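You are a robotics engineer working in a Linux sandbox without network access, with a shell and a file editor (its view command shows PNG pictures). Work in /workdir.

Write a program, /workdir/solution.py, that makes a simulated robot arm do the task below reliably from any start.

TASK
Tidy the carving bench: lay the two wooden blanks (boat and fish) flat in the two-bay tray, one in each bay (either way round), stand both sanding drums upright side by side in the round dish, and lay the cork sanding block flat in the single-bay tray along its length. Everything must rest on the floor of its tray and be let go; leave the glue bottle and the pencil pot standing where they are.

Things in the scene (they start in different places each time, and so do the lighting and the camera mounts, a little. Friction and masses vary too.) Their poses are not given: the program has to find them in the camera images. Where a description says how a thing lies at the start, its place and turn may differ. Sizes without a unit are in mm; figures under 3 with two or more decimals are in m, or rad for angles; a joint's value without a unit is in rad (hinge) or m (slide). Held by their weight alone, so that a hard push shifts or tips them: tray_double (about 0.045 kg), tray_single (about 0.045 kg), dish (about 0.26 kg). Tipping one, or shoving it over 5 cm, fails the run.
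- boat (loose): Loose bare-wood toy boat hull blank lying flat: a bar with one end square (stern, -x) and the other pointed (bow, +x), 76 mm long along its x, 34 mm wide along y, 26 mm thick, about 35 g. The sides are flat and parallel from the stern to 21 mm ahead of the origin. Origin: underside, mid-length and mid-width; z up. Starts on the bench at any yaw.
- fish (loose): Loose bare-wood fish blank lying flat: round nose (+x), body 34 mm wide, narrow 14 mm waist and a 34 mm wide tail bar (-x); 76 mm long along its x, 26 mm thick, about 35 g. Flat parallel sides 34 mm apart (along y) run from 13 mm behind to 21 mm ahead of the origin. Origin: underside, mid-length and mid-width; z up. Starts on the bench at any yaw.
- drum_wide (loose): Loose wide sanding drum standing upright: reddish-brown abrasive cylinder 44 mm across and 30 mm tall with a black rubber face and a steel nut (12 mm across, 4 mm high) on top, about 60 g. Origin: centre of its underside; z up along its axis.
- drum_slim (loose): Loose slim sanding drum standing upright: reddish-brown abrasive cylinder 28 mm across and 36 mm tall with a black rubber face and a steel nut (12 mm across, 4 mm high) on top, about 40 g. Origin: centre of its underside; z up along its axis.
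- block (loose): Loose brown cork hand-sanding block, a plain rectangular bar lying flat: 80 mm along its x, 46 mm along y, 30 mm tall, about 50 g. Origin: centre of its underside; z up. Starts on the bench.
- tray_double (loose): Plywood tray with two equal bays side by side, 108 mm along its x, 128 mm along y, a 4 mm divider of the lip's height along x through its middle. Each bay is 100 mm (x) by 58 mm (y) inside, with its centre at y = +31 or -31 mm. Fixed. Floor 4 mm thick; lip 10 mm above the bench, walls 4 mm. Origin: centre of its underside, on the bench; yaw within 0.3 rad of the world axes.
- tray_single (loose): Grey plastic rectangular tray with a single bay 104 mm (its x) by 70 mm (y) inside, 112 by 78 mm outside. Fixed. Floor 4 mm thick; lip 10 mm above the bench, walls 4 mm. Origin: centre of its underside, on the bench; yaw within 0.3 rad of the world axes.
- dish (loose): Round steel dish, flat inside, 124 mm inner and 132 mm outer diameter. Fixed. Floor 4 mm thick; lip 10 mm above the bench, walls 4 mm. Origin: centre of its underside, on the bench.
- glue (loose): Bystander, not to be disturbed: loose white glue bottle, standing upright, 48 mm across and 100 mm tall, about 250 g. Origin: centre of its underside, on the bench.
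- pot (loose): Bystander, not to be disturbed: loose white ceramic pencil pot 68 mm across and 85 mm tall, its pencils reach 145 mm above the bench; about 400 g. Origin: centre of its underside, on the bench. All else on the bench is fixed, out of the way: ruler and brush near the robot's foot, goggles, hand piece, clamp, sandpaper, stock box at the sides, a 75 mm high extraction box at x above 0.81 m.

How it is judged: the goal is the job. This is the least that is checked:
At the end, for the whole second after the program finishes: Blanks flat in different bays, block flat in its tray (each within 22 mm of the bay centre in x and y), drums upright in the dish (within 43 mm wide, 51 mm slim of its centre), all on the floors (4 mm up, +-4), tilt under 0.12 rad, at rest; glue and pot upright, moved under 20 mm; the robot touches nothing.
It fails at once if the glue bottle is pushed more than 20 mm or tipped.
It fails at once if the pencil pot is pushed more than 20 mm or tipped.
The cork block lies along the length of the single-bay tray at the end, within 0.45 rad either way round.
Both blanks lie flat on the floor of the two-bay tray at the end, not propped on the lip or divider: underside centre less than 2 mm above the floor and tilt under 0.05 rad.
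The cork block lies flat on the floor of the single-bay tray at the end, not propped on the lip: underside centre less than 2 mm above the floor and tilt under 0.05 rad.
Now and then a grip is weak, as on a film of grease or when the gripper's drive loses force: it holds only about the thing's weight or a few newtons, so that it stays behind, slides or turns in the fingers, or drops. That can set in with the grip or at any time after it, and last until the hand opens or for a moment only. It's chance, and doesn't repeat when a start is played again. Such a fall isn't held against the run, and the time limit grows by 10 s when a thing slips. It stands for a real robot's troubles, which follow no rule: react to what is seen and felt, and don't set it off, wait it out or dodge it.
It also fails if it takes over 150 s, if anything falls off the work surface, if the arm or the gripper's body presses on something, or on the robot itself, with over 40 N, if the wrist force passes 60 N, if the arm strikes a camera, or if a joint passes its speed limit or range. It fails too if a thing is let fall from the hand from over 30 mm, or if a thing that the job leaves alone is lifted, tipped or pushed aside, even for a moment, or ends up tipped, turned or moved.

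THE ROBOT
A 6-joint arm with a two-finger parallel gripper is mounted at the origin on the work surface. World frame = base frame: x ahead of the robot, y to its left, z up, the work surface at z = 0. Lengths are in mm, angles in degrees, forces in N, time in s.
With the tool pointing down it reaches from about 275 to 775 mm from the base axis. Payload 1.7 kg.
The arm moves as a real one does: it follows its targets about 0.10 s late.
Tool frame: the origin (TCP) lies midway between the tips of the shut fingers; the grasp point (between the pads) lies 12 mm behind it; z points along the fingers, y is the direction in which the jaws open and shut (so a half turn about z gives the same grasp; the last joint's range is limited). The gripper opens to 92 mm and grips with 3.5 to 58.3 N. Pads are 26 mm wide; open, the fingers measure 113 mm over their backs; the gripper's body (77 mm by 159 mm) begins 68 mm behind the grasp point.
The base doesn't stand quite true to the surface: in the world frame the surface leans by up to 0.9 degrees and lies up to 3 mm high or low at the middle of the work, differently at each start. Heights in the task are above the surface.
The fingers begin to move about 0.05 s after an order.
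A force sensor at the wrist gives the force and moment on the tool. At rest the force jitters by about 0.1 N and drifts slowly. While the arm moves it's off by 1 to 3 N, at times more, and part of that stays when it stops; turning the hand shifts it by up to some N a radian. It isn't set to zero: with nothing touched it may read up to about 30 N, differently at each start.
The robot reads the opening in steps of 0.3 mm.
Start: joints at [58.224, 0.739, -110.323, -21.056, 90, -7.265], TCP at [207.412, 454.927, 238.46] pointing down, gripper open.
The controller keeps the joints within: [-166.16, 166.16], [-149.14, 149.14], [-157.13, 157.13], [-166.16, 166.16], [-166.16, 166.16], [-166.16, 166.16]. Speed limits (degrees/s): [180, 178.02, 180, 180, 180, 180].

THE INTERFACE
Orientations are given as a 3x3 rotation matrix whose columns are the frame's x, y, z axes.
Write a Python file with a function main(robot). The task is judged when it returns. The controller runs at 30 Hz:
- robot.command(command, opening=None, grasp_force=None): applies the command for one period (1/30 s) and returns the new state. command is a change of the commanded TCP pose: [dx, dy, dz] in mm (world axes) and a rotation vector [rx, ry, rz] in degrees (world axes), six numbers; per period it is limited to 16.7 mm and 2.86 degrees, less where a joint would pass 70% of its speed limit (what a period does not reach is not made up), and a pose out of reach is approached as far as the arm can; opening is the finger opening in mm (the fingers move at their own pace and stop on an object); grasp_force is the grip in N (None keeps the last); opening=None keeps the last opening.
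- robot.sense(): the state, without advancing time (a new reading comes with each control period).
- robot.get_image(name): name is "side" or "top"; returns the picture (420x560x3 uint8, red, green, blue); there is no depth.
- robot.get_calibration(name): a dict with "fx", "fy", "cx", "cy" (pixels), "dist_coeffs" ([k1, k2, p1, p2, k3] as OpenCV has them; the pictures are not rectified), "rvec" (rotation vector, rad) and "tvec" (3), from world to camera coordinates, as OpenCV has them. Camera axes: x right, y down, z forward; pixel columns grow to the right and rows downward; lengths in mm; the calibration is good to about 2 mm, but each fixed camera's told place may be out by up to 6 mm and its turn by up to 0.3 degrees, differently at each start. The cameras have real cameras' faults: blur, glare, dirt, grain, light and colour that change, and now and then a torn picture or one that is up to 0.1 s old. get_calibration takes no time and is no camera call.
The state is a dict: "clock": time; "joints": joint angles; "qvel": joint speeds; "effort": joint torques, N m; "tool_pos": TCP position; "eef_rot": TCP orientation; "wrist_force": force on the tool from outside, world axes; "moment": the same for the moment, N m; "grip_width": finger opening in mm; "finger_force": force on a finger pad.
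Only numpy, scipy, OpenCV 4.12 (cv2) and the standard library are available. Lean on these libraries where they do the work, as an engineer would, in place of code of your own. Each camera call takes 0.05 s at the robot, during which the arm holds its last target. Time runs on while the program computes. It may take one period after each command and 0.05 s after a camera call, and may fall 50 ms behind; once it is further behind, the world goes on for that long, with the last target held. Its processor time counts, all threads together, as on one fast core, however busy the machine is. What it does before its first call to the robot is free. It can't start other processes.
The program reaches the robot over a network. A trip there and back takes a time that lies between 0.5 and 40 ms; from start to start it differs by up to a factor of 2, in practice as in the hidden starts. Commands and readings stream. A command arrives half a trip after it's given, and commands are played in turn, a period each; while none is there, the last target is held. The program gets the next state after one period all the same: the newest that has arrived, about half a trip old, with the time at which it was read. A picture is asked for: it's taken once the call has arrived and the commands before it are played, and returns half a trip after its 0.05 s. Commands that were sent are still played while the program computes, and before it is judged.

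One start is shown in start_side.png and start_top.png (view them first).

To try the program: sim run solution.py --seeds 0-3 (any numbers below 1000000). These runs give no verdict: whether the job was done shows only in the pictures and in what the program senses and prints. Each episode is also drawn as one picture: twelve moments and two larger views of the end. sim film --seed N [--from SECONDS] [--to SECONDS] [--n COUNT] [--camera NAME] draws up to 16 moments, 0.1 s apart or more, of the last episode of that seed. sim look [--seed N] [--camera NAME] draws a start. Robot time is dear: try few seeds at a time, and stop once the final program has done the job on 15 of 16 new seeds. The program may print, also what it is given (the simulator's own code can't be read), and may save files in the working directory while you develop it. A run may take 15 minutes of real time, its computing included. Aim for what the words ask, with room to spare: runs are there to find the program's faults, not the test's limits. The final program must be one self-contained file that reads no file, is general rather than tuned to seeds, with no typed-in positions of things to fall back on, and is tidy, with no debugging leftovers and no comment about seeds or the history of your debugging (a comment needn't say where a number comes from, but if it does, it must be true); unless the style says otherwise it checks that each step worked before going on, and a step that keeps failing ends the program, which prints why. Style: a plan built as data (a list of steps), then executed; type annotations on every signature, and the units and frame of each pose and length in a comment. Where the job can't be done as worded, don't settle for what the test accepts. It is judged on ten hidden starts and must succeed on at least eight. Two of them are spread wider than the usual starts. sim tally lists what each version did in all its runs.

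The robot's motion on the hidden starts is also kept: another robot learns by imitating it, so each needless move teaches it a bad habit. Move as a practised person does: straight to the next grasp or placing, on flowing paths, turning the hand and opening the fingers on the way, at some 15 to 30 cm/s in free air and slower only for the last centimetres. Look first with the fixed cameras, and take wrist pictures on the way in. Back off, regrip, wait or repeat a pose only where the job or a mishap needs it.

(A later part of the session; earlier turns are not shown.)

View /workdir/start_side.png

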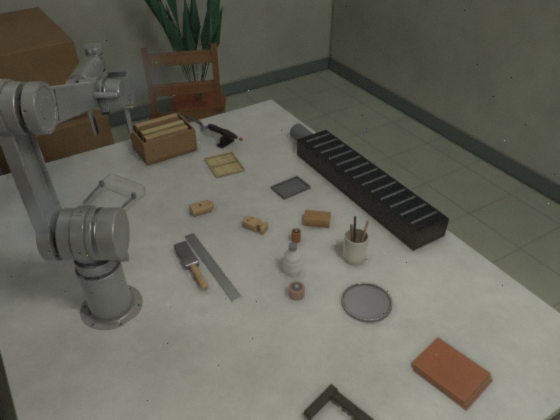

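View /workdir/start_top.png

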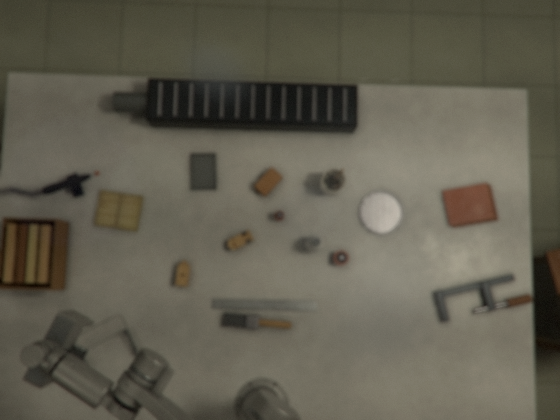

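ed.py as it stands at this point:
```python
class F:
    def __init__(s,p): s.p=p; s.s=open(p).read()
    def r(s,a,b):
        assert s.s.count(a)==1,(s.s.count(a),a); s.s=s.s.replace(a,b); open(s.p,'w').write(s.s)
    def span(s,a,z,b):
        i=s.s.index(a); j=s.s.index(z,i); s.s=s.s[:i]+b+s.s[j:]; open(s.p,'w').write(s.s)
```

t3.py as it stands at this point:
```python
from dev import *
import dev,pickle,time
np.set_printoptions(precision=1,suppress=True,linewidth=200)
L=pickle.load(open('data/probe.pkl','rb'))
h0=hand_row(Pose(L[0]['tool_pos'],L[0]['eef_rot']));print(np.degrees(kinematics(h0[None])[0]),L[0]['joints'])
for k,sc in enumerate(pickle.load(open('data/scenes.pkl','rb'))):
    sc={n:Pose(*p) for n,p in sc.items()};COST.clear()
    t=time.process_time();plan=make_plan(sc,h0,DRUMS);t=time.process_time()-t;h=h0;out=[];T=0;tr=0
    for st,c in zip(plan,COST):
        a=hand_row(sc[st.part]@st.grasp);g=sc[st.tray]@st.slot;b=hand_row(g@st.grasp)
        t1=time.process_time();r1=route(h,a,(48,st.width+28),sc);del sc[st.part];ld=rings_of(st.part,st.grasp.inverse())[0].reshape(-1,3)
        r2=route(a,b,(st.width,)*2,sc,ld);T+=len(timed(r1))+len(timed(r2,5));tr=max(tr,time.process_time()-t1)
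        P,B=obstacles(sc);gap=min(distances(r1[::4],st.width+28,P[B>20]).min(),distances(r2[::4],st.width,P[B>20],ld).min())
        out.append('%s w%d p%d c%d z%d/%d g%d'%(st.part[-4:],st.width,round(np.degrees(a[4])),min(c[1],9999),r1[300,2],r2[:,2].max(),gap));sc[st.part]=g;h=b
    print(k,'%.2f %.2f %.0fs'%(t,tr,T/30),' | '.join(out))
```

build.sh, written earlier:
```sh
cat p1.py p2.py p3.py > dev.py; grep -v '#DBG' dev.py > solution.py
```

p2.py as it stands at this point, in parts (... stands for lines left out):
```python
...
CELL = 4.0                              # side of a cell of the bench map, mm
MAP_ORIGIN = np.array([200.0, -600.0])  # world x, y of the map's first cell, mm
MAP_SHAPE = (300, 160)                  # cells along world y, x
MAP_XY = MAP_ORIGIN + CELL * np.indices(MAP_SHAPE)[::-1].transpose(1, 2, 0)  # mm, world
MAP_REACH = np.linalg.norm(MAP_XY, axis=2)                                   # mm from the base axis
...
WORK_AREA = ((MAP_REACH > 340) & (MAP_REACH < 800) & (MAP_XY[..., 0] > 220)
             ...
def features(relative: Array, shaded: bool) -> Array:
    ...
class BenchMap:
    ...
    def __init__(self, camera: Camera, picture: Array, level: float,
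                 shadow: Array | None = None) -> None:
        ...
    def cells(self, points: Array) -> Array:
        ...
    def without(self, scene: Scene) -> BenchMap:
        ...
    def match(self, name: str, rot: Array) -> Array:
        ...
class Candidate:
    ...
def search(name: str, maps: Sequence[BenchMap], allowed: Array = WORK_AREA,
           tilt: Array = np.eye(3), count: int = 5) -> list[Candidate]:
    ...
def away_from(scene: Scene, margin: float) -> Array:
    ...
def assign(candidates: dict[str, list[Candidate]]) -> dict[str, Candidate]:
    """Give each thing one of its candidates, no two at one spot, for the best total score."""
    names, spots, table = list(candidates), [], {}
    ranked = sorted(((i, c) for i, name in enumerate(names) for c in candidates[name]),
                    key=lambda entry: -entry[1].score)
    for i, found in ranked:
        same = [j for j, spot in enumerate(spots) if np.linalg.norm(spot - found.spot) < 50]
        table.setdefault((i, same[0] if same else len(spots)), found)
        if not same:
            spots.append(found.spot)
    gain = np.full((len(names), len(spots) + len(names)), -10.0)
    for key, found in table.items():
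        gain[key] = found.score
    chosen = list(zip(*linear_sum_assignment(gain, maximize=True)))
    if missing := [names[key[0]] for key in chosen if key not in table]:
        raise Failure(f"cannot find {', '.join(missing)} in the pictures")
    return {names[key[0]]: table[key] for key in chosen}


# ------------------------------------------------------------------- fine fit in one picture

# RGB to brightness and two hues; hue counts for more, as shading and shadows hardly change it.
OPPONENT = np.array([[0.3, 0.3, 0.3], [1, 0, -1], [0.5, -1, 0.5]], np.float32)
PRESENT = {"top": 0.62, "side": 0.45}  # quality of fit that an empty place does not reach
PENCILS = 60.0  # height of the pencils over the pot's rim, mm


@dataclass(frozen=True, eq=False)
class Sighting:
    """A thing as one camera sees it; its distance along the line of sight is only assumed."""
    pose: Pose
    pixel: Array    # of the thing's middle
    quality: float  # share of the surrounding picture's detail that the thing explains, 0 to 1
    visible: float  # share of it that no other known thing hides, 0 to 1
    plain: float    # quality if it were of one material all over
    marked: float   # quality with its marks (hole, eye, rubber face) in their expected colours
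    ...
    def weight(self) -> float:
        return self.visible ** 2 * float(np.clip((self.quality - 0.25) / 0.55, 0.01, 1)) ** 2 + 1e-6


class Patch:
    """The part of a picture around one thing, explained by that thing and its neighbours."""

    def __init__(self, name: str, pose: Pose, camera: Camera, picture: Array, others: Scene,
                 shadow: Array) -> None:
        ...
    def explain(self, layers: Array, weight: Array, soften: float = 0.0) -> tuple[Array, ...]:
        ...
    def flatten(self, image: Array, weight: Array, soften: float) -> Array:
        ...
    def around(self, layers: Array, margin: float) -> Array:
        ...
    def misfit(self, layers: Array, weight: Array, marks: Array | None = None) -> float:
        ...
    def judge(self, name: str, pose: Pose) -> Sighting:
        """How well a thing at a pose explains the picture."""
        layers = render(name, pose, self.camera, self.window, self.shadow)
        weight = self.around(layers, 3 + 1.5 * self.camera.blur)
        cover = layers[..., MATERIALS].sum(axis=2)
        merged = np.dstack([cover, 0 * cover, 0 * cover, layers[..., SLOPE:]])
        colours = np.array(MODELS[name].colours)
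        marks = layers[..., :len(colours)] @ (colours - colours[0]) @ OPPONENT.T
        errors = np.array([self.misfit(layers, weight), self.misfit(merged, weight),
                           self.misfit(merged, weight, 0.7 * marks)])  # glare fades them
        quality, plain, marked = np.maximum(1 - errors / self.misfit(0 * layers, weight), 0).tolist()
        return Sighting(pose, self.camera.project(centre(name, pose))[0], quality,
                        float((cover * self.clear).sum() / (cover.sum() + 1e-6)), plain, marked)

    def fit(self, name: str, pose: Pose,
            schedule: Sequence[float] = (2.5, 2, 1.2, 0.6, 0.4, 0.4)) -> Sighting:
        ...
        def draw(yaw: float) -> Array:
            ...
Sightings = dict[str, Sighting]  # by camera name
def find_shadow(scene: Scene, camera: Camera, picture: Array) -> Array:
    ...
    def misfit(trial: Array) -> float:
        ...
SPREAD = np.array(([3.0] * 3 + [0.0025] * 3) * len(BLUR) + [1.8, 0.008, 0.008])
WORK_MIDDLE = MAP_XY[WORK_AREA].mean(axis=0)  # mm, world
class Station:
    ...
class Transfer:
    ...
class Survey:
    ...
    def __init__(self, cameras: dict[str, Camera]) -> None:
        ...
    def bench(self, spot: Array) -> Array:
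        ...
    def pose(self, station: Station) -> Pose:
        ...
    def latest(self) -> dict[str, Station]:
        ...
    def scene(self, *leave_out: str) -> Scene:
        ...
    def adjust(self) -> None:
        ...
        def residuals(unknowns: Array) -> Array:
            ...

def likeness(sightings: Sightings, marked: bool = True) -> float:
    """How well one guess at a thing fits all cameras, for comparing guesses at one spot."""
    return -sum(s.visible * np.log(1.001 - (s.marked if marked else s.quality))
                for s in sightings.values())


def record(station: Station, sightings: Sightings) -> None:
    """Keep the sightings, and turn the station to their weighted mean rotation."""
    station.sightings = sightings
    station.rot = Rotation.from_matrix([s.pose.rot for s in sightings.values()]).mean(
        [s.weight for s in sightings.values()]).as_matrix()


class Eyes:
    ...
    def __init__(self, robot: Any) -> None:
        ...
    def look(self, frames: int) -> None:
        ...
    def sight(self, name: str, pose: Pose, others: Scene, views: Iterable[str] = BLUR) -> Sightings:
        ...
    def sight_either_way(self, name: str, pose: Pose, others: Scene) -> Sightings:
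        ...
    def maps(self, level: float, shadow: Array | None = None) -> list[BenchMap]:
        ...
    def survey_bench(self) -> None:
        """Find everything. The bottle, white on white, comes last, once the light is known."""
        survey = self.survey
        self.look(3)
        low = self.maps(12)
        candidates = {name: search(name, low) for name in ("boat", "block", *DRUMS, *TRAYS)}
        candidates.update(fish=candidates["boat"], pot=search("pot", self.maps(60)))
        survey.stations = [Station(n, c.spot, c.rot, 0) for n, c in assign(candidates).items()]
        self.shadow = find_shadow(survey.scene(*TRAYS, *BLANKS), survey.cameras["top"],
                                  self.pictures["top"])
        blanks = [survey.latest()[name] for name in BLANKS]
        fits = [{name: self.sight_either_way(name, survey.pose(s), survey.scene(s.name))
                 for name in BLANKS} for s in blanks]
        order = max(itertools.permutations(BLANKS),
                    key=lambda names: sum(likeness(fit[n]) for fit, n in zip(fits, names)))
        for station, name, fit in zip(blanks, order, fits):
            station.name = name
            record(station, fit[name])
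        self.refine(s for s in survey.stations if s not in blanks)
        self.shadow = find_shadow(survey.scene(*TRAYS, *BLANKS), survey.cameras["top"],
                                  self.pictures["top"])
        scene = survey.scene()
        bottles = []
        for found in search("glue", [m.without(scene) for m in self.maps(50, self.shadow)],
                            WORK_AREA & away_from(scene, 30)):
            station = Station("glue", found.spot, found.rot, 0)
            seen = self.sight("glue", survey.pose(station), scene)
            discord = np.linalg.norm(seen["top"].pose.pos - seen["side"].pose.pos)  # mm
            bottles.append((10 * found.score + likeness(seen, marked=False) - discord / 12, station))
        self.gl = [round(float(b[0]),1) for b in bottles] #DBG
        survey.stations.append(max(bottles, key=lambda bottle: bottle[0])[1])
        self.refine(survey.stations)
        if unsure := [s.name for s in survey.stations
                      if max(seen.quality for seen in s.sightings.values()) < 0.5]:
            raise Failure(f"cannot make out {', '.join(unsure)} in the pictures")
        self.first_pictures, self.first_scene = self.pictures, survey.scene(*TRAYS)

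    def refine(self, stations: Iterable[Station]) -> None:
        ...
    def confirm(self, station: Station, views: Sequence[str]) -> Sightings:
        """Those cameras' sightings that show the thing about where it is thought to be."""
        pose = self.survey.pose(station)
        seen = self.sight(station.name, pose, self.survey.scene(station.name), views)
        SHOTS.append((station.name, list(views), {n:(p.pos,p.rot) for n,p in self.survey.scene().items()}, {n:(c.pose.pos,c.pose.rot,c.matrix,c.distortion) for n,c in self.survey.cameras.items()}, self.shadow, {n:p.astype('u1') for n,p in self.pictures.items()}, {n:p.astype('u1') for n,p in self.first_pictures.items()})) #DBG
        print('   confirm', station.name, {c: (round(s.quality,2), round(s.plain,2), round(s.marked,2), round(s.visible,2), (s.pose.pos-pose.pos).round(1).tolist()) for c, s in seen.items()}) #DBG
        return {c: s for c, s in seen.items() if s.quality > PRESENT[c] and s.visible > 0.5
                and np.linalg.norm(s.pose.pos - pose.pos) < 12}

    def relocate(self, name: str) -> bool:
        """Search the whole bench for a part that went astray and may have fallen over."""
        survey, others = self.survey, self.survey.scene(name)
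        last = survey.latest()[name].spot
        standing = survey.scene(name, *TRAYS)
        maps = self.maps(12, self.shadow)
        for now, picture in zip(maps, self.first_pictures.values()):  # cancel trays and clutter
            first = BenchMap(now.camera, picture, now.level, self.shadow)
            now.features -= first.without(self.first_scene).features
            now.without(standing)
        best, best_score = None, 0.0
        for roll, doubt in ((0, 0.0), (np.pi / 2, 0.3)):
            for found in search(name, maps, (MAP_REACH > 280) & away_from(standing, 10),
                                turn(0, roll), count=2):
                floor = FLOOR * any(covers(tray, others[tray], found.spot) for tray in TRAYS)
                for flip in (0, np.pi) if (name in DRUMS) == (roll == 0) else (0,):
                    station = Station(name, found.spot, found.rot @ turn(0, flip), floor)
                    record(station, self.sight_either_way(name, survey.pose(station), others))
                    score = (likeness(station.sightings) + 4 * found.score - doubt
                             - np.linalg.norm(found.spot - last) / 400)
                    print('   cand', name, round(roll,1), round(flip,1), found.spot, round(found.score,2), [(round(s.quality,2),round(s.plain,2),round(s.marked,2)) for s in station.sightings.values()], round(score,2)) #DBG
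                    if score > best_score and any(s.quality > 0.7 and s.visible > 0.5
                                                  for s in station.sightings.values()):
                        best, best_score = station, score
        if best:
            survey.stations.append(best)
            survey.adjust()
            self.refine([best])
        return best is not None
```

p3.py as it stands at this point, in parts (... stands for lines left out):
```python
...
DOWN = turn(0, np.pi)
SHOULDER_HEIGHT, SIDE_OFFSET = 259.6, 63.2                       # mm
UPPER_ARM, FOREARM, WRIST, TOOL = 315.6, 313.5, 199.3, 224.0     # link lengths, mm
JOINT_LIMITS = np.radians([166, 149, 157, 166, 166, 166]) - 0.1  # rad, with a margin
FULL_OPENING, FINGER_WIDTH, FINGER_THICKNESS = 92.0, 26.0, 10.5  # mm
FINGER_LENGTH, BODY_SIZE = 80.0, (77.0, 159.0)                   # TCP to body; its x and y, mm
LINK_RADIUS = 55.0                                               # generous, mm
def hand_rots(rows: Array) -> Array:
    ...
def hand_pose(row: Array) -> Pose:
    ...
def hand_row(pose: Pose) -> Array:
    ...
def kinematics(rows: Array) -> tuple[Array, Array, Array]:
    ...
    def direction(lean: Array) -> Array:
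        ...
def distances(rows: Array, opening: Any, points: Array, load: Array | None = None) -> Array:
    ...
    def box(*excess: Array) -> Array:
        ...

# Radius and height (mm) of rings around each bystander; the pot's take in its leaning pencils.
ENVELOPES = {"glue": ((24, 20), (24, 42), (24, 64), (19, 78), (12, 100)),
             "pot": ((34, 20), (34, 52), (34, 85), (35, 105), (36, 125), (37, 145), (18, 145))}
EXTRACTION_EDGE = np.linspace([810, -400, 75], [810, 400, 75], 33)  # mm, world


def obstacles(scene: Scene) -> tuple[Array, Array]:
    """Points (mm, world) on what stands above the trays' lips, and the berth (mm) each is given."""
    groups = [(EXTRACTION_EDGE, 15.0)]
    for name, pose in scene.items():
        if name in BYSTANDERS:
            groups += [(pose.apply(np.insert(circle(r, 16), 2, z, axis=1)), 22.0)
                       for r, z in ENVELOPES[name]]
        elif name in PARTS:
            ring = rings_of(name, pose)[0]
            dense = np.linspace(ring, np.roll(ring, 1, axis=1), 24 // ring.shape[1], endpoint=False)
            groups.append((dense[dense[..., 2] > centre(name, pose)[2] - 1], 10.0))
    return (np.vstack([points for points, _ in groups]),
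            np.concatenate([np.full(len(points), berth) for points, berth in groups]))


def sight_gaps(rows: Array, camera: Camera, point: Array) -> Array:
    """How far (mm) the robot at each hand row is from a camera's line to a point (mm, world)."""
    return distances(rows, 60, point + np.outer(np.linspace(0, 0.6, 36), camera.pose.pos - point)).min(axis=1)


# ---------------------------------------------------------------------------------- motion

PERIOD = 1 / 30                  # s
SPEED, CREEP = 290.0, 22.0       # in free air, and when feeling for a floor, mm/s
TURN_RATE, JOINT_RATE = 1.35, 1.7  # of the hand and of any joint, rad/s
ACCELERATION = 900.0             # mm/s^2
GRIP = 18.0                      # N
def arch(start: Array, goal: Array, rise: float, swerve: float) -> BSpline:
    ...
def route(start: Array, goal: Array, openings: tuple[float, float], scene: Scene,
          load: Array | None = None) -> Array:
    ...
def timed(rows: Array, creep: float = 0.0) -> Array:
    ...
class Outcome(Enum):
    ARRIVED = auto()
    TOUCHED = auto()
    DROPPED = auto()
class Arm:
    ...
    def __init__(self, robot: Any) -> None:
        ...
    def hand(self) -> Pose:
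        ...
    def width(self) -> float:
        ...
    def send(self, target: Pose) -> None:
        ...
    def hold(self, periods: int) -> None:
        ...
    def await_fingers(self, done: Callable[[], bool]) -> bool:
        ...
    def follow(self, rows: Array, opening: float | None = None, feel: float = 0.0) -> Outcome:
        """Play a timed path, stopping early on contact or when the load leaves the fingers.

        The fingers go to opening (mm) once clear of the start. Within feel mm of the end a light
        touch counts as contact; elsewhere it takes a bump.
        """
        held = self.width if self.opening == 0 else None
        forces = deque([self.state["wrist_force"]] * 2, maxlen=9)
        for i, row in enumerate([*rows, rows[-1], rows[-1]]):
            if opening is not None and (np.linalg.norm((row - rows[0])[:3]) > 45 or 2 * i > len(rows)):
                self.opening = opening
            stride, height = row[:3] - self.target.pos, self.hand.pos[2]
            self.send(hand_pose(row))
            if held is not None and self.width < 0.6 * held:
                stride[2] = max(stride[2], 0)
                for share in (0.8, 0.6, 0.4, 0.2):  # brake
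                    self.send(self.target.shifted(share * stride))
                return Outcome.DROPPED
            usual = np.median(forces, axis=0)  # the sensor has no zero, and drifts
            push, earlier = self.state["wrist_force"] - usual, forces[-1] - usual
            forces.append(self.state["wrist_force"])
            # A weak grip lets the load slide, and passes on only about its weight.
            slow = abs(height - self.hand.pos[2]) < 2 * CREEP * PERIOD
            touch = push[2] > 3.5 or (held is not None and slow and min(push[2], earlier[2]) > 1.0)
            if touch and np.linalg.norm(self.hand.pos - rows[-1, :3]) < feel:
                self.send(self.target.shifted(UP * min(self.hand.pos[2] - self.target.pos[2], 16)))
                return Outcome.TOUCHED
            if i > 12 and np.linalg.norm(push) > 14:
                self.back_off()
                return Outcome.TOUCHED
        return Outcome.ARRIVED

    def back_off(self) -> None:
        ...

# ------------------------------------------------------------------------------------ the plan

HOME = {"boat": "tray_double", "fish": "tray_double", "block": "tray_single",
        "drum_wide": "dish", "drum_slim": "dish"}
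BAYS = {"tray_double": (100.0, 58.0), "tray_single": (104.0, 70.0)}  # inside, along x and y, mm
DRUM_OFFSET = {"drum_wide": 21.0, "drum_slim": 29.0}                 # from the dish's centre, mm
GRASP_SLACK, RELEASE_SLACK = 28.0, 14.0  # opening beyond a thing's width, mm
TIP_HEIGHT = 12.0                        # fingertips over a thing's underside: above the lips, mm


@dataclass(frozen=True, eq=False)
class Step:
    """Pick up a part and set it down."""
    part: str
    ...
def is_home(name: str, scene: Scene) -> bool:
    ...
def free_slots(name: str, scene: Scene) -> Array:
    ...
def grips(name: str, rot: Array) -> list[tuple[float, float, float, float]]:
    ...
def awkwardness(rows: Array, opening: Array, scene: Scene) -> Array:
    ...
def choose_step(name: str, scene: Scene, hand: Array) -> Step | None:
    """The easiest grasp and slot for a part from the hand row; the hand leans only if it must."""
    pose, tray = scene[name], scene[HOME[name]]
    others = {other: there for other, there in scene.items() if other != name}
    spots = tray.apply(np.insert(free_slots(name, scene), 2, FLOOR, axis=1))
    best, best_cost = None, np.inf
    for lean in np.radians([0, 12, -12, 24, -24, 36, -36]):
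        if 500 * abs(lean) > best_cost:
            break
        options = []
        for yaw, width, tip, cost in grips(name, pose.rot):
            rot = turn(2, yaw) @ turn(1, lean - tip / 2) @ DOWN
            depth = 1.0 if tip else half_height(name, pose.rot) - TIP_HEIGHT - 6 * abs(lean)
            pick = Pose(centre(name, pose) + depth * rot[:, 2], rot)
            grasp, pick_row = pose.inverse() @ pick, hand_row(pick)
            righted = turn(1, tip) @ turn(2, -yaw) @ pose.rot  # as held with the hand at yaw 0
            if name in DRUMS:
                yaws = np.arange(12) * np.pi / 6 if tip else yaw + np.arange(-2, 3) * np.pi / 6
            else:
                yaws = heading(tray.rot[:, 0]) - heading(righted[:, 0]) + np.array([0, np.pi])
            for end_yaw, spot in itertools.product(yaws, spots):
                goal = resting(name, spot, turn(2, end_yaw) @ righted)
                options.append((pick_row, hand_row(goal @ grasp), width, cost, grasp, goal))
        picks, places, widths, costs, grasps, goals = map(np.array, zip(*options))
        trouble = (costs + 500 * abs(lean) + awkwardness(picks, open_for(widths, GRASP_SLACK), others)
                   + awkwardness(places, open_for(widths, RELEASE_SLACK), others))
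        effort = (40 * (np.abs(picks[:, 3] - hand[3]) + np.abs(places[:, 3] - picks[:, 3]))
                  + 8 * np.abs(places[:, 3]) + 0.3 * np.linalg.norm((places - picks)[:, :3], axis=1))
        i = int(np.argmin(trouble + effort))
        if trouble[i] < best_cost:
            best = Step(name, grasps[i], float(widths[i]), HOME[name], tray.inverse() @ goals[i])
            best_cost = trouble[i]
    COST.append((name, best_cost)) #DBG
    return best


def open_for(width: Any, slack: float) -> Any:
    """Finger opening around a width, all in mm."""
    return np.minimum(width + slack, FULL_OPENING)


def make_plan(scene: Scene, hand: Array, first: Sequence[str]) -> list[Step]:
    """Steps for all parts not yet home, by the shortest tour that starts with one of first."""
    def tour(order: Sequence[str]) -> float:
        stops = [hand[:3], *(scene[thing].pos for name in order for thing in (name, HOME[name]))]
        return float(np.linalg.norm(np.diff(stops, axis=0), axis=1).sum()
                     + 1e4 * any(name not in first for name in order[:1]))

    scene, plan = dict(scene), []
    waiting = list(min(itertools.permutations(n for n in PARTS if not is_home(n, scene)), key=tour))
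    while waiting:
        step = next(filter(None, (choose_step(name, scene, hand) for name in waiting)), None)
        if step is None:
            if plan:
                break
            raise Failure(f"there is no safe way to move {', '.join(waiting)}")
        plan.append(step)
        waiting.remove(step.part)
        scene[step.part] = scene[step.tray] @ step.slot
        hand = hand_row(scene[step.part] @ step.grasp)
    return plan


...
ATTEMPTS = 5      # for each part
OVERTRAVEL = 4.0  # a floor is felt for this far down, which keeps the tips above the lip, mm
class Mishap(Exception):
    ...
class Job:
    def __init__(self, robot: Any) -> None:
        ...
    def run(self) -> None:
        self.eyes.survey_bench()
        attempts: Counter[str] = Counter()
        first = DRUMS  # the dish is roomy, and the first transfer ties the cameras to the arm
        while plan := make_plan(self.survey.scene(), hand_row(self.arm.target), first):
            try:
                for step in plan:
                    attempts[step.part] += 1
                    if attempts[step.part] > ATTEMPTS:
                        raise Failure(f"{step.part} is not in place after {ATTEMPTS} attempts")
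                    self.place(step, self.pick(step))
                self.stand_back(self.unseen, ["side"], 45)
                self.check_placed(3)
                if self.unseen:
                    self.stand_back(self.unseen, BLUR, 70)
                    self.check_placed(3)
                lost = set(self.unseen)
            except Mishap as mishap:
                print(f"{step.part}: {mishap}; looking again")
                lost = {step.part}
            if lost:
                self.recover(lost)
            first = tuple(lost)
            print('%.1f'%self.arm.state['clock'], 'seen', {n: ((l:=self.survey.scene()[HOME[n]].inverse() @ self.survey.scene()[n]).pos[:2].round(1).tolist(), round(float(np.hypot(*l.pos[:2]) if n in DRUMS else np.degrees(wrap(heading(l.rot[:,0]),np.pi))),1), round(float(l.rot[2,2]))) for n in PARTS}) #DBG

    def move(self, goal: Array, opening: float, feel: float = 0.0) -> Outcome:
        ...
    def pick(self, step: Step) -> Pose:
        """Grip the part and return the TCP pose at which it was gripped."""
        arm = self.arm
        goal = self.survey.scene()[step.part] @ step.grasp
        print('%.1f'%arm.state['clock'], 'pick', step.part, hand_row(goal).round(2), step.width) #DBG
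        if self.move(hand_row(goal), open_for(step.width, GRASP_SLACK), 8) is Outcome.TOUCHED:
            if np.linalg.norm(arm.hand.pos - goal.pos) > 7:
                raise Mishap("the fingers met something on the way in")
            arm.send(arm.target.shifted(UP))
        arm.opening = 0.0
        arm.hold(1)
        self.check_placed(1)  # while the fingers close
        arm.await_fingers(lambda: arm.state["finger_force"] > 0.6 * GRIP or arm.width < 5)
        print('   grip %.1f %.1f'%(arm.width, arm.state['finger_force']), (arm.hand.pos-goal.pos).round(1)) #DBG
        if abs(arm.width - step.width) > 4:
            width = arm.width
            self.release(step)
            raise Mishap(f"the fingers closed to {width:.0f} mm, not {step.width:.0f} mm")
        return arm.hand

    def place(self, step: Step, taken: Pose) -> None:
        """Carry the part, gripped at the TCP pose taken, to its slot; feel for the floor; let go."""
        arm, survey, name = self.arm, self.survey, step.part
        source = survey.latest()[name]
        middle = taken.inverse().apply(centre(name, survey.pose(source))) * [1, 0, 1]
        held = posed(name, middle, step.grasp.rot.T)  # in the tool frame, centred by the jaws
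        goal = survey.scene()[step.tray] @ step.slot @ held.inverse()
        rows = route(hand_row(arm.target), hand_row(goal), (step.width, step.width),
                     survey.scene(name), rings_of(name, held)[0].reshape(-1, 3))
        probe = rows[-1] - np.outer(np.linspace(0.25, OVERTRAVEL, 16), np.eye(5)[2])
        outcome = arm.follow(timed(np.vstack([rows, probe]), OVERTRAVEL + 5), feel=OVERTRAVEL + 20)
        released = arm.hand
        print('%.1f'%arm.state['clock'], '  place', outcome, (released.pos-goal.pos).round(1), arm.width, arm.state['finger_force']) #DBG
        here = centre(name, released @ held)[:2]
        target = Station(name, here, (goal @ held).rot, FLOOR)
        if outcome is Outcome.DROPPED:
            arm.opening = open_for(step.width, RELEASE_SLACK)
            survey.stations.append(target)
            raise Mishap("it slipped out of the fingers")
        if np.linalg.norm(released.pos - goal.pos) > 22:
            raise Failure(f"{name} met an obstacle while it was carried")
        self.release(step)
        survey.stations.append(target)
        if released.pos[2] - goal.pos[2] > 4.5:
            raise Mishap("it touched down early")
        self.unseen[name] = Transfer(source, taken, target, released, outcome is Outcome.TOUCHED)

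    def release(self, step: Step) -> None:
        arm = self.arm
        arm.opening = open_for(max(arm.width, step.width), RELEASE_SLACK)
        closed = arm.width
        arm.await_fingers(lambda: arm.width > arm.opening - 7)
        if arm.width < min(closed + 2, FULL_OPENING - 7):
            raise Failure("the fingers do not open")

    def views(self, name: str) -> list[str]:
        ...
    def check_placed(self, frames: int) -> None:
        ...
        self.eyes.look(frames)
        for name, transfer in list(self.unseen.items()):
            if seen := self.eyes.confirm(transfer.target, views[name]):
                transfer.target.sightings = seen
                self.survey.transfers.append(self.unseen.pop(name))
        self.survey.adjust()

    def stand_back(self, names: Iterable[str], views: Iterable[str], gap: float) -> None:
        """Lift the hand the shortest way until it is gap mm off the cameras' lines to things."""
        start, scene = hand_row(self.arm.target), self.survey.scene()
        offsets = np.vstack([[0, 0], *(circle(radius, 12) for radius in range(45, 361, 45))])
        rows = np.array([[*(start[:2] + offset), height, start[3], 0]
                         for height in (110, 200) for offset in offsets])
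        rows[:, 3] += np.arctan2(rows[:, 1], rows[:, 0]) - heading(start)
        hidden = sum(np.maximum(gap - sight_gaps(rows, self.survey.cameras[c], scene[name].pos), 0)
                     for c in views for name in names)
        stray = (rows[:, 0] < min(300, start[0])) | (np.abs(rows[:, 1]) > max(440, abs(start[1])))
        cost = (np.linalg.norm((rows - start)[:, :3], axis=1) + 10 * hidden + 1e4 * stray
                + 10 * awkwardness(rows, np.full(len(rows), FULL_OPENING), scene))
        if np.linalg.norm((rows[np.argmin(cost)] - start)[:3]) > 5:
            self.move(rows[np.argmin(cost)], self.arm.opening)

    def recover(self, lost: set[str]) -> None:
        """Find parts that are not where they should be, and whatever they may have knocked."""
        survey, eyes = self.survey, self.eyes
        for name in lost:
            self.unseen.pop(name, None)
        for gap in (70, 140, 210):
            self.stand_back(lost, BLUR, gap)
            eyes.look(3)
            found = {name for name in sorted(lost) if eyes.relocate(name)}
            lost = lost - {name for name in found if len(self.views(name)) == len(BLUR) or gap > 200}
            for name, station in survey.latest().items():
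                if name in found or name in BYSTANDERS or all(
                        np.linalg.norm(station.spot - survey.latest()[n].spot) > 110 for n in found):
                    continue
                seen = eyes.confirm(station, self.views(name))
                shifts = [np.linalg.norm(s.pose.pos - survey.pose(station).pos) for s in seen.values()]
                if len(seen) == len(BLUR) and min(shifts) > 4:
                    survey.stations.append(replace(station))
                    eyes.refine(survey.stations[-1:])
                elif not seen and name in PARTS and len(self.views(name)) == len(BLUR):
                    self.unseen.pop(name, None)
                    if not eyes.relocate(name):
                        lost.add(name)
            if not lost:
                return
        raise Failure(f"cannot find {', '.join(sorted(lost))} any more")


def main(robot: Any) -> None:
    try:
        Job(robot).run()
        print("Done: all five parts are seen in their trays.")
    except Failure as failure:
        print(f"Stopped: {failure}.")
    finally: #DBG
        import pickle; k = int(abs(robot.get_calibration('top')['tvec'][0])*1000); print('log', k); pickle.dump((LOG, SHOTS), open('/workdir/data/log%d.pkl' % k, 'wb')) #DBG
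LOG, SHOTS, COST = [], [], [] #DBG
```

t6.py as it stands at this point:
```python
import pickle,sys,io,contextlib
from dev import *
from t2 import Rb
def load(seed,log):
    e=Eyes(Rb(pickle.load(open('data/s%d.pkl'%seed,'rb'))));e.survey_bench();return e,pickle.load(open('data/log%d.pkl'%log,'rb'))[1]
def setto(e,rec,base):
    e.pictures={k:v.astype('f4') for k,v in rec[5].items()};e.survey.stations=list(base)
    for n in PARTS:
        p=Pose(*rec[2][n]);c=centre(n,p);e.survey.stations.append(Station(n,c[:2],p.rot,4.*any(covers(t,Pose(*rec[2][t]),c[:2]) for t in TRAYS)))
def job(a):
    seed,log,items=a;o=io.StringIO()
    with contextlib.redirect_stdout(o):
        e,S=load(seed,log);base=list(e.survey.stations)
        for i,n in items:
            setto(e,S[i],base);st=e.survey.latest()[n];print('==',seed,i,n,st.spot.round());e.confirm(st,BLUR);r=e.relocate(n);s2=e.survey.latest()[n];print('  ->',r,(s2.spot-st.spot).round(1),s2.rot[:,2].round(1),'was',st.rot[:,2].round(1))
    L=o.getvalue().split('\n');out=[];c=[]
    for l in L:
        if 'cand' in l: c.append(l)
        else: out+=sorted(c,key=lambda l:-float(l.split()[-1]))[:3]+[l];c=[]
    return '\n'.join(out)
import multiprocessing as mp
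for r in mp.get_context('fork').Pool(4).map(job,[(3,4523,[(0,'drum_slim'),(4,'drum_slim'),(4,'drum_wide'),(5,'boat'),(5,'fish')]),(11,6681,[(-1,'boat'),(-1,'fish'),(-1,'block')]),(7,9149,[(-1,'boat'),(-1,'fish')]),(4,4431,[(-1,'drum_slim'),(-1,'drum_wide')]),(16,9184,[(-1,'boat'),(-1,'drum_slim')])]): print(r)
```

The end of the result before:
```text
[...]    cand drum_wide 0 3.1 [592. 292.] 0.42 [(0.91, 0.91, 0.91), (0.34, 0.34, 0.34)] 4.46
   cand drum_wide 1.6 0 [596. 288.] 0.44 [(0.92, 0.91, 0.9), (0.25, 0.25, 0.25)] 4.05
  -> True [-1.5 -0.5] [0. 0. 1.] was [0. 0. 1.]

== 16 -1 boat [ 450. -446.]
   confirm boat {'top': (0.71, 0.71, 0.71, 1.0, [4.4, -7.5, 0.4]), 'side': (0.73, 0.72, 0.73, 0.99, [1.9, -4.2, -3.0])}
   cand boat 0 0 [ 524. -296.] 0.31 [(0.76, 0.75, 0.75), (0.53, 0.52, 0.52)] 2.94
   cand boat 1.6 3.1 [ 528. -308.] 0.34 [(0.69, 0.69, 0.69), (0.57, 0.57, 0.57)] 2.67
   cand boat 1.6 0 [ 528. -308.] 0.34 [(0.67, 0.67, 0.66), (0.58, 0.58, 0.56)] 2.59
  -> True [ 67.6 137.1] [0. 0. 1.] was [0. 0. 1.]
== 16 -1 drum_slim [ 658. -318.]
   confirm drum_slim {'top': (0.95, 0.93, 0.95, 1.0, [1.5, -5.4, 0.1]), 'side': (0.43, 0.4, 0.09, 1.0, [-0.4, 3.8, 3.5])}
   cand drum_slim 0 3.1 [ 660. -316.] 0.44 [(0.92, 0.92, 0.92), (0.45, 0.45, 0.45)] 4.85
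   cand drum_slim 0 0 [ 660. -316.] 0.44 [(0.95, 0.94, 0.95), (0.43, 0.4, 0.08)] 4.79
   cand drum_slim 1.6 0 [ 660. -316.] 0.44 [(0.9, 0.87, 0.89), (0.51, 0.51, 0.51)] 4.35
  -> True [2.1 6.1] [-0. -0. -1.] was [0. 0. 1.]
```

```bash
cd /workdir; python3 - <<'E'
from ed import F
f=F('p2.py')
f.r('''        marks = layers[..., :len(colours)] @ (colours - colours[0]) @ OPPONENT.T
''','''        warmth = self.explain(merged, weight)[2][0, 1]  # glare fades it, and the marks alike
        fade = np.clip(warmth / (colours[0, 0] - colours[0, 2] + 0.05), 0.1, 0.8)
        marks = fade * layers[..., :len(colours)] @ (colours - colours[0]) @ OPPONENT.T
''')
f.r("0.7 * marks)])  # glare fades them","marks)])")
s=f.s[:f.s.index("    def relocate")]+'''    def guesses(self, name: str) -> list[Candidate]:
        """Where a stray part may be, upright or fallen over, from what has changed on the bench."""
        last, standing = self.survey.latest()[name], self.survey.scene(name, *TRAYS)
        maps = [m.without(standing) for m in self.maps(12, self.shadow)]
        warmth = np.array([cv2.blur(m.features[..., 0], (7, 7)) for m in maps])
        allowed = ((warmth.sum(axis=0) > 0.3) & (MAP_REACH > 280) & (np.abs(MAP_XY[..., 1]) < 560)
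                   & away_from(standing, 10))
        for now, picture in zip(maps, self.first_pictures.values()):  # cancel trays and clutter
            first = BenchMap(now.camera, picture, now.level, self.shadow)
            now.features -= first.without(self.first_scene).without(standing).features
        upright = search(name, maps, allowed, count=3)
        fallen = search(name, maps, allowed, turn(0, np.pi / 2), count=2)
        flipped = [replace(c, rot=c.rot @ turn(0, np.pi))
                   for c in (upright if name in DRUMS else fallen)]
        found = [*upright, *fallen, *flipped]
        least = max(0.25, 0.7 * max(c.score for c in found))
        return [Candidate(last.spot, last.rot, 0.3), *(c for c in found if c.score > least)]

    def relocate(self, name: str) -> bool:
        """Find a stray part and give it a new station; False if it is nowhere to be seen."""
        survey, others = self.survey, self.survey.scene(name)
        last = survey.latest()[name].spot
        best, best_score = None, 3.0
        for found in self.guesses(name):
            floor = FLOOR * any(covers(tray, others[tray], found.spot) for tray in TRAYS)
            station = Station(name, found.spot, found.rot, floor)
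            record(station, self.sight_either_way(name, survey.pose(station), others))
            score = (likeness(station.sightings) + 4 * found.score - 0.3 * (found.rot[2, 2] < 0.5)
                     - max(discord(station.sightings) - 5, 0) / 4
                     - np.linalg.norm(found.spot - last) / 400)
            print('   cand', name, station.rot[:,2].round(1), found.spot.round(), round(found.score,2), [(round(s.quality,2),round(s.plain,2),round(s.marked,2)) for s in station.sightings.values()], round(score,2)) #DBG
            if score > best_score:
                best, best_score = station, score
        if best:
            survey.stations.append(best)
            survey.adjust()
            self.refine([best])
        return best is not None


'''
open('p2.py','w').write(s); f=F('p2.py')
f.r('''            discord = np.linalg.norm(seen["top"].pose.pos - seen["side"].pose.pos)  # mm
''','')
f.r("            bottles.append((10 * found.score + likeness(seen, marked=False) - discord / 12, station))","            score = 10 * found.score + likeness(seen, marked=False) - discord(seen) / 12\n            bottles.append((score, station))")
f.r("def record(",'''def discord(sightings: Sightings) -> float:
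    """How far apart (mm) the two cameras put a thing."""
    return float(np.linalg.norm(sightings["top"].pose.pos - sightings["side"].pose.pos))


def record(''')
f.r("    plain: float    # quality if it were of one material all over\n","")
f.r("self.misfit(layers, weight), self.misfit(merged, weight),\n                           self.misfit(merged, weight, marks)","self.misfit(layers, weight), self.misfit(merged, weight, marks)")
f.r("quality, plain, marked =","quality, marked =");f.r(", plain, marked)",", marked)")
f.r("round(s.plain,2),round","round");f.r("round(s.plain,2), ","")

f=F('p3.py')
f.r('''            stride, height =''','''            if held is None and self.state["finger_force"] > 5 and self.width < self.opening - 0.5:
                self.opening = self.width - 3  # the fingers' backs have met a wall: ease off it
            stride, height =''')
f.span("    def release(","    def views",'''    def release(self, width: float, slack: float) -> None:
        """Open slack mm wider than a thing's width (mm), and wait until the fingers are off it."""
        arm, closed = self.arm, self.arm.width
        arm.opening = open_for(max(closed, width), slack)
        if not arm.await_fingers(lambda: arm.width > min(closed + 2, arm.opening - 1)):
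            raise Failure("the fingers do not open")

''')
f.r("            self.release(step)\n            raise","            self.release(step.width, GRASP_SLACK)\n            raise")
f.r("        self.release(step)\n","        self.release(step.width, release_slack(step.width))\n")
f.r("GRASP_SLACK, RELEASE_SLACK = 28.0, 14.0  # opening beyond a thing's width, mm\nTIP_HEIGHT = 12.0                        #","GRASP_SLACK = 28.0  # opening beyond a thing's width on the way in, mm\nTIP_HEIGHT = 12.0   #")
f.r("open_for(widths, RELEASE_SLACK)","open_for(widths, release_slack(widths))")
f.r("arm.opening = open_for(step.width, RELEASE_SLACK)","arm.opening = open_for(step.width, GRASP_SLACK)")
f.r("def make_plan(",'''def release_slack(width: Any) -> Any:
    """How far (mm) to open beyond a width (mm) to let go; held lengthwise, the walls are close."""
    return np.where(width > 60, 7.0, 12.0)


def make_plan(''')
f.r("depth = 1.0 if tip else half_height(name, pose.rot) - TIP_HEIGHT - 6 * abs(lean)","""# How far (mm) the fingertips reach past the part's middle.
            depth = half_height(name, pose.rot) - TIP_HEIGHT - 6 * abs(lean)
            if tip:
                depth = -4.0 if name in BLANKS else -2.0""")
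f.span("def obstacles(","def sight_gaps",'''def obstacles(scene: Scene) -> tuple[Array, Array]:
    """Points (mm, world) on everything that is in the way, and the berth (mm) each is given."""
    groups = [(EXTRACTION_EDGE, 15.0)]
    for name, pose in scene.items():
        if name in BYSTANDERS:
            groups += [(pose.apply(np.insert(circle(r, 16), 2, z, axis=1)), 22.0)
                       for r, z in ENVELOPES[name]]
        else:
            count, berth = (40, 2.0) if name in TRAYS else (24, 10.0)
            ring = rings_of(name, pose)[0]
            dense = np.linspace(ring, np.roll(ring, 1, axis=1), count // ring.shape[1], False)
            groups.append((dense[dense[..., 2] > centre(name, pose)[2] - 1], berth))
    return (np.vstack([points for points, _ in groups]),
            np.concatenate([np.full(len(points), berth) for points, berth in groups]))


''')
f.span("                self.stand_back(self.unseen, [","            except Mishap","                lost = self.check_all()\n")
f.r("    def stand_back(",'''    def check_all(self) -> set[str]:
        """Lift the hand clear and return the parts that are not seen where they should be."""
        for views, gap in ((["side"], 45), (BLUR, 70)):
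            if self.unseen:
                self.stand_back(self.unseen, views, gap)
                self.check_placed(3)
        lost, scene = set(self.unseen), self.survey.scene()
        for name in PARTS:
            seen = self.eyes.sight(name, scene[name], self.survey.scene(name), self.views(name))
            clear = {c: s for c, s in seen.items() if s.visible > 0.7}
            print('   final', name, {c: (round(s.quality,2), round(s.visible,2), (s.pose.pos-scene[name].pos).round(1).tolist()) for c, s in seen.items()}) #DBG
            if clear and not any(s.shows(scene[name], c) for c, s in seen.items()):
                lost.add(name)
        return lost

    def stand_back(''')
f.r('''            raise Mishap("it touched down early")
''','''            raise Mishap("it touched down early")
        if source.rot[2, 2] < 0.5:
            raise Mishap("it had to be turned over")
''')
f.span("    def recover(","def main",'''    def recover(self, lost: set[str]) -> None:
        """Find parts that are not where they should be, and whatever they may have knocked."""
        for gap in (70, 70, 70, 140, 140, 210):
            self.stand_back(lost, BLUR, gap)
            self.eyes.look(3)
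            for name in sorted(lost):
                self.unseen.pop(name, None)
                if self.eyes.relocate(name) and self.is_settled(name, gap > 100):
                    lost = (lost - {name}) | self.knocked_by(name)
            if not lost:
                return
        raise Failure(f"cannot find {', '.join(sorted(lost))} any more")

    def is_settled(self, name: str, lenient: bool) -> bool:
        """Whether a part just found is in both cameras' view (unless lenient) and not rolling."""
        station, views = self.survey.latest()[name], self.views(name)
        if len(views) < len(BLUR) and not lenient:
            return False
        if name not in DRUMS or abs(station.rot[2, 2]) > 0.5:
            return True
        self.eyes.look(1)
        return any(np.linalg.norm(s.pixel - station.sightings[c].pixel) < 0.7
                   for c, s in self.eyes.confirm(station, views).items())

    def knocked_by(self, stray: str) -> set[str]:
        """Follow up small shifts of the things near a stray part; return the parts that are gone."""
        survey, gone = self.survey, set()
        stations = survey.latest()
        spot = stations.pop(stray).spot
        for name, station in stations.items():
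            if name in BYSTANDERS or np.linalg.norm(station.spot - spot) > 110:
                continue
            views = self.views(name)
            shifts = [np.linalg.norm(s.pose.pos - survey.pose(station).pos)
                      for s in self.eyes.confirm(station, views).values()]
            if len(shifts) == len(BLUR) and min(shifts) > 4:
                self.unseen.pop(name, None)
                survey.stations.append(replace(station))
                self.eyes.refine(survey.stations[-1:])
            elif not shifts and name in PARTS and len(views) == len(BLUR):
                gone.add(name)
        return gone


''')
f=F('p2.py')
f.span("        return {c: s for c, s in seen.items() if s.quality > PRESENT","\n    def guesses","        return {c: s for c, s in seen.items() if s.shows(pose, c)}\n")
f.r('''** 2 + 1e-6

''','''** 2 + 1e-6

    def shows(self, expected: Pose, camera: str) -> bool:
        """Whether this sighting by the named camera bears out a pose."""
        return bool(self.quality > PRESENT[camera] and self.visible > 0.5
                    and np.linalg.norm(self.pose.pos - expected.pos) < 12)

''')
E
sh build.sh; sed -i "s/(3,4523,\[(0,'drum_slim')/(3,4523000,[(1,'drum_slim')/" t6.py; export OPENBLAS_NUM_THREADS=1; python3 t6.py | grep -v confirm; python3 t2.py >/dev/null; python3 t3.py | grep -E "w76|w80|p-?[123]| g[0-9] |rror"
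```

```text
== 3 1 drum_slim [ 337. -293.]
   cand drum_slim [-0. -0. -1.] [ 340. -292.] 0.41 [(0.65, 0.65), (0.6, 0.6)] 3.31
   cand drum_slim [0. 0. 1.] [ 337. -293.] 0.3 [(0.42, 0.37), (0.79, 0.6)] 2.04
   cand drum_slim [ 0.5  0.9 -0. ] [ 340. -288.] 0.4 [(0.59, 0.59), (0.53, 0.53)] 1.91
  -> True [4.1 4.3] [-0. -0. -1.] was [0. 0. 1.]
== 3 4 drum_slim [ 627. -356.]
   cand drum_slim [-0. -0. -1.] [ 628. -364.] 0.59 [(0.96, 0.96), (0.95, 0.95)] 8.19
   cand drum_slim [0. 0. 1.] [ 628. -364.] 0.59 [(0.97, 0.96), (0.94, 0.9)] 7.68
   cand drum_slim [ 0. -0.  1.] [ 627. -356.] 0.3 [(0.97, 0.96), (0.95, 0.9)] 6.62
  -> True [ 0.2 -2.2] [-0. -0. -1.] was [-0.  0.  1.]
== 3 4 drum_wide [ 606. -317.]
   cand drum_wide [0. 0. 1.] [ 608. -320.] 0.7 [(0.94, 0.9), (0.94, 0.88)] 7.2
   cand drum_wide [ 0.  0. -1.] [ 608. -320.] 0.7 [(0.84, 0.84), (0.84, 0.84)] 6.18
   cand drum_wide [ 0.7 -0.7 -0. ] [ 604. -320.] 0.73 [(0.84, 0.84), (0.78, 0.76)] 5.64
  -> True [ 0.9 -2.6] [0. 0. 1.] was [0. 0. 1.]
== 3 5 boat [502. 201.]
   cand boat [ 0.1 -1.  -0. ] [508. 192.] 0.69 [(0.92, 0.92), (0.88, 0.88)] 7.1
   cand boat [-0.1  1.   0. ] [508. 192.] 0.69 [(0.92, 0.92), (0.88, 0.88)] 7.07
   cand boat [ 0. -0.  1.] [508. 192.] 0.67 [(0.83, 0.82), (0.84, 0.84)] 5.71
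  -> True [ 2.1 -3.2] [ 0.1 -1.  -0. ] was [ 0.1 -1.  -0. ]
== 3 5 fish [513. 271.]
   cand fish [ 0. -0.  1.] [513. 271.] 0.3 [(0.91, 0.9), (0.85, 0.85)] 5.29
   cand fish [-0.2 -1.  -0. ] [504. 252.] 0.42 [(0.6, 0.58), (0.56, 0.56)] 2.77
   cand fish [0.2 1.  0. ] [504. 252.] 0.42 [(0.5, 0.5), (0.55, 0.55)] 2.73
  -> True [ 2.6 -3.8] [ 0. -0.  1.] was [-0.  0.  1.]

== 11 -1 boat [504. 110.]
   cand boat [0. 0. 1.] [516. 112.] 0.37 [(0.84, 0.83), (0.7, 0.68)] 4.21
   cand boat [0. 0. 1.] [504. 110.] 0.3 [(0.85, 0.84), (0.69, 0.67)] 4.16
   cand boat [-0.1 -1.  -0. ] [516. 108.] 0.39 [(0.8, 0.8), (0.49, 0.49)] 2.47
  -> True [-2.8 -0.6] [0. 0. 1.] was [0. 0. 1.]
== 11 -1 fish [507. 167.]
   cand fish [-0.  0.  1.] [507. 167.] 0.3 [(0.85, 0.82), (0.86, 0.85)] 4.6
   cand fish [ 0. -0.  1.] [504. 176.] 0.27 [(0.83, 0.8), (0.85, 0.84)] 3.8
   cand fish [0. 1. 0.] [512. 172.] 0.26 [(0.78, 0.78), (0.45, 0.45)] 2.29
  -> True [-5.7 -0.3] [-0.  0.  1.] was [-0.  0.  1.]
== 11 -1 block [ 432. -442.]
   cand block [0. 0. 1.] [ 436. -444.] 0.54 [(0.94, 0.94), (0.81, 0.81)] 6.63
   cand block [ 0. -0.  1.] [ 432. -442.] 0.3 [(0.94, 0.94), (0.81, 0.81)] 5.72
   cand block [ 0.2 -1.   0. ] [ 432. -448.] 0.48 [(0.92, 0.92), (0.4, 0.4)] 3.96
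  -> True [-3.4  0. ] [0. 0. 1.] was [-0. -0.  1.]

== 7 -1 boat [685.  71.]
   cand boat [ 0.3  0.9 -0. ] [668.  72.] 0.32 [(0.79, 0.79), (0.25, 0.25)] 2.36
   cand boat [-0.3 -0.9  0. ] [668.  72.] 0.32 [(0.79, 0.78), (0.26, 0.26)] 1.89
   cand boat [-0.  0.  1.] [685.  71.] 0.3 [(0.88, 0.87), (0.29, 0.29)] 0.99
  -> False [0. 0.] [0. 0. 1.] was [0. 0. 1.]
== 7 -1 fish [705. 134.]
   cand fish [0. 0. 1.] [700. 136.] 0.51 [(0.88, 0.87), (0.71, 0.71)] 4.44
   cand fish [-0.2 -1.  -0. ] [696. 132.] 0.52 [(0.81, 0.81), (0.7, 0.69)] 3.73
   cand fish [ 0.2  1.  -0. ] [696. 132.] 0.52 [(0.8, 0.8), (0.69, 0.69)] 3.72
  -> True [-0.4  2.1] [0. 0. 1.] was [0. 0. 1.]

== 4 -1 drum_slim [639. 293.]
   cand drum_slim [0. 0. 1.] [639. 293.] 0.3 [(0.96, 0.95), (0.35, 0.27)] 4.56
   cand drum_slim [-0. -1.  0.] [652. 296.] 0.52 [(0.91, 0.9), (0.55, 0.54)] 2.09
   cand drum_slim [ 0.  0. -1.] [652. 292.] 0.51 [(0.94, 0.94), (0.21, 0.21)] -0.34
  -> True [-1.4 -1.3] [0. 0. 1.] was [0. 0. 1.]
== 4 -1 drum_wide [588. 294.]
   cand drum_wide [ 1.   0.1 -0. ] [596. 288.] 0.44 [(0.93, 0.9), (0.22, 0.22)] 4.02
   cand drum_wide [0. 0. 1.] [592. 292.] 0.42 [(0.98, 0.95), (0.4, 0.39)] 3.95
   cand drum_wide [0. 0. 1.] [588. 294.] 0.3 [(0.98, 0.95), (0.3, 0.27)] 2.33
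  -> True [-3.6 -0.1] [1. 0. 0.] was [0. 0. 1.]

== 16 -1 boat [ 450. -446.]
   cand boat [-0.  0.  1.] [ 450. -446.] 0.3 [(0.71, 0.71), (0.73, 0.72)] 3.61
   cand boat [0. 0. 1.] [ 460. -444.] 0.27 [(0.72, 0.72), (0.73, 0.73)] 2.59
   cand boat [ 0.1 -1.   0. ] [ 452. -444.] 0.29 [(0.43, 0.43), (0.56, 0.56)] -0.14
  -> True [ 0.8 -6.1] [0. 0. 1.] was [0. 0. 1.]
== 16 -1 drum_slim [ 658. -318.]
   cand drum_slim [0. 0. 1.] [ 660. -320.] 0.44 [(0.95, 0.95), (0.44, 0.38)] 4.05
   cand drum_slim [0. 0. 1.] [ 658. -318.] 0.3 [(0.95, 0.95), (0.45, 0.4)] 3.44
   cand drum_slim [-0. -0. -1.] [ 660. -320.] 0.44 [(0.92, 0.92), (0.44, 0.44)] 2.71
  -> True [ 1.2 -5. ] [0. 0. 1.] was [0. 0. 1.]

4 0.08 0.19 24s wide w44 p0 c0 z155/58 g296 | boat w34 p0 c0 z72/57 g74 | slim w28 p0 c27 z72/57 g18 | lock w80 p0 c350 z72/197 g28 | fish w34 p0 c120 z88/88 g11
5 0.08 0.10 26s slim w28 p0 c0 z175/59 g24 | lock w80 p0 c350 z67/82 g30 | wide w44 p0 c0 z68/53 g30 | fish w34 p0 c0 z71/56 g78 | boat w34 p0 c0 z68/83 g68
7 0.08 0.24 27s slim w28 p0 c13 z162/57 g18 | fish w34 p0 c0 z75/60 g39 | boat w76 p0 c366 z109/109 g18 | lock w46 p0 c0 z195/55 g18 | wide w44 p0 c0 z68/83 g46
11 0.07 0.17 24s slim w28 p0 c0 z154/57 g41 | fish w34 p0 c100 z71/56 g12 | boat w34 p0 c0 z72/57 g41 | lock w46 p36 c419 z91/91 g11 | wide w44 p0 c0 z72/87 g39
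13 0.06 0.08 21s wide w44 p0 c0 z154/57 g56 | slim w28 p0 c17 z72/57 g68 | boat w34 p0 c0 z72/57 g39 | fish w34 p0 c0 z74/59 g106 | lock w46 p12 c125 z72/57 g16
18 0.09 0.36 25s slim w28 p0 c0 z153/54 g57 | boat w34 p0 c0 z71/56 g88 | fish w34 p0 c0 z71/56 g51 | lock w46 p24 c244 z113/113 g14 | wide w44 p0 c0 z73/88 g41
21 0.07 0.20 26s wide w44 p0 c0 z155/59 g34 | boat w34 p0 c0 z71/56 g26 | slim w28 p0 c14 z72/87 g26 | fish w34 p0 c0 z70/110 g32 | lock w46 p-24 c287 z75/115 g12
27 0.06 0.28 22s wide w44 p0 c0 z155/58 g129 | fish w34 p0 c0 z71/56 g38 | lock w46 p0 c0 z72/57 g81 | boat w34 p-24 c286 z87/112 g12 | slim w28 p0 c0 z72/87 g37
```

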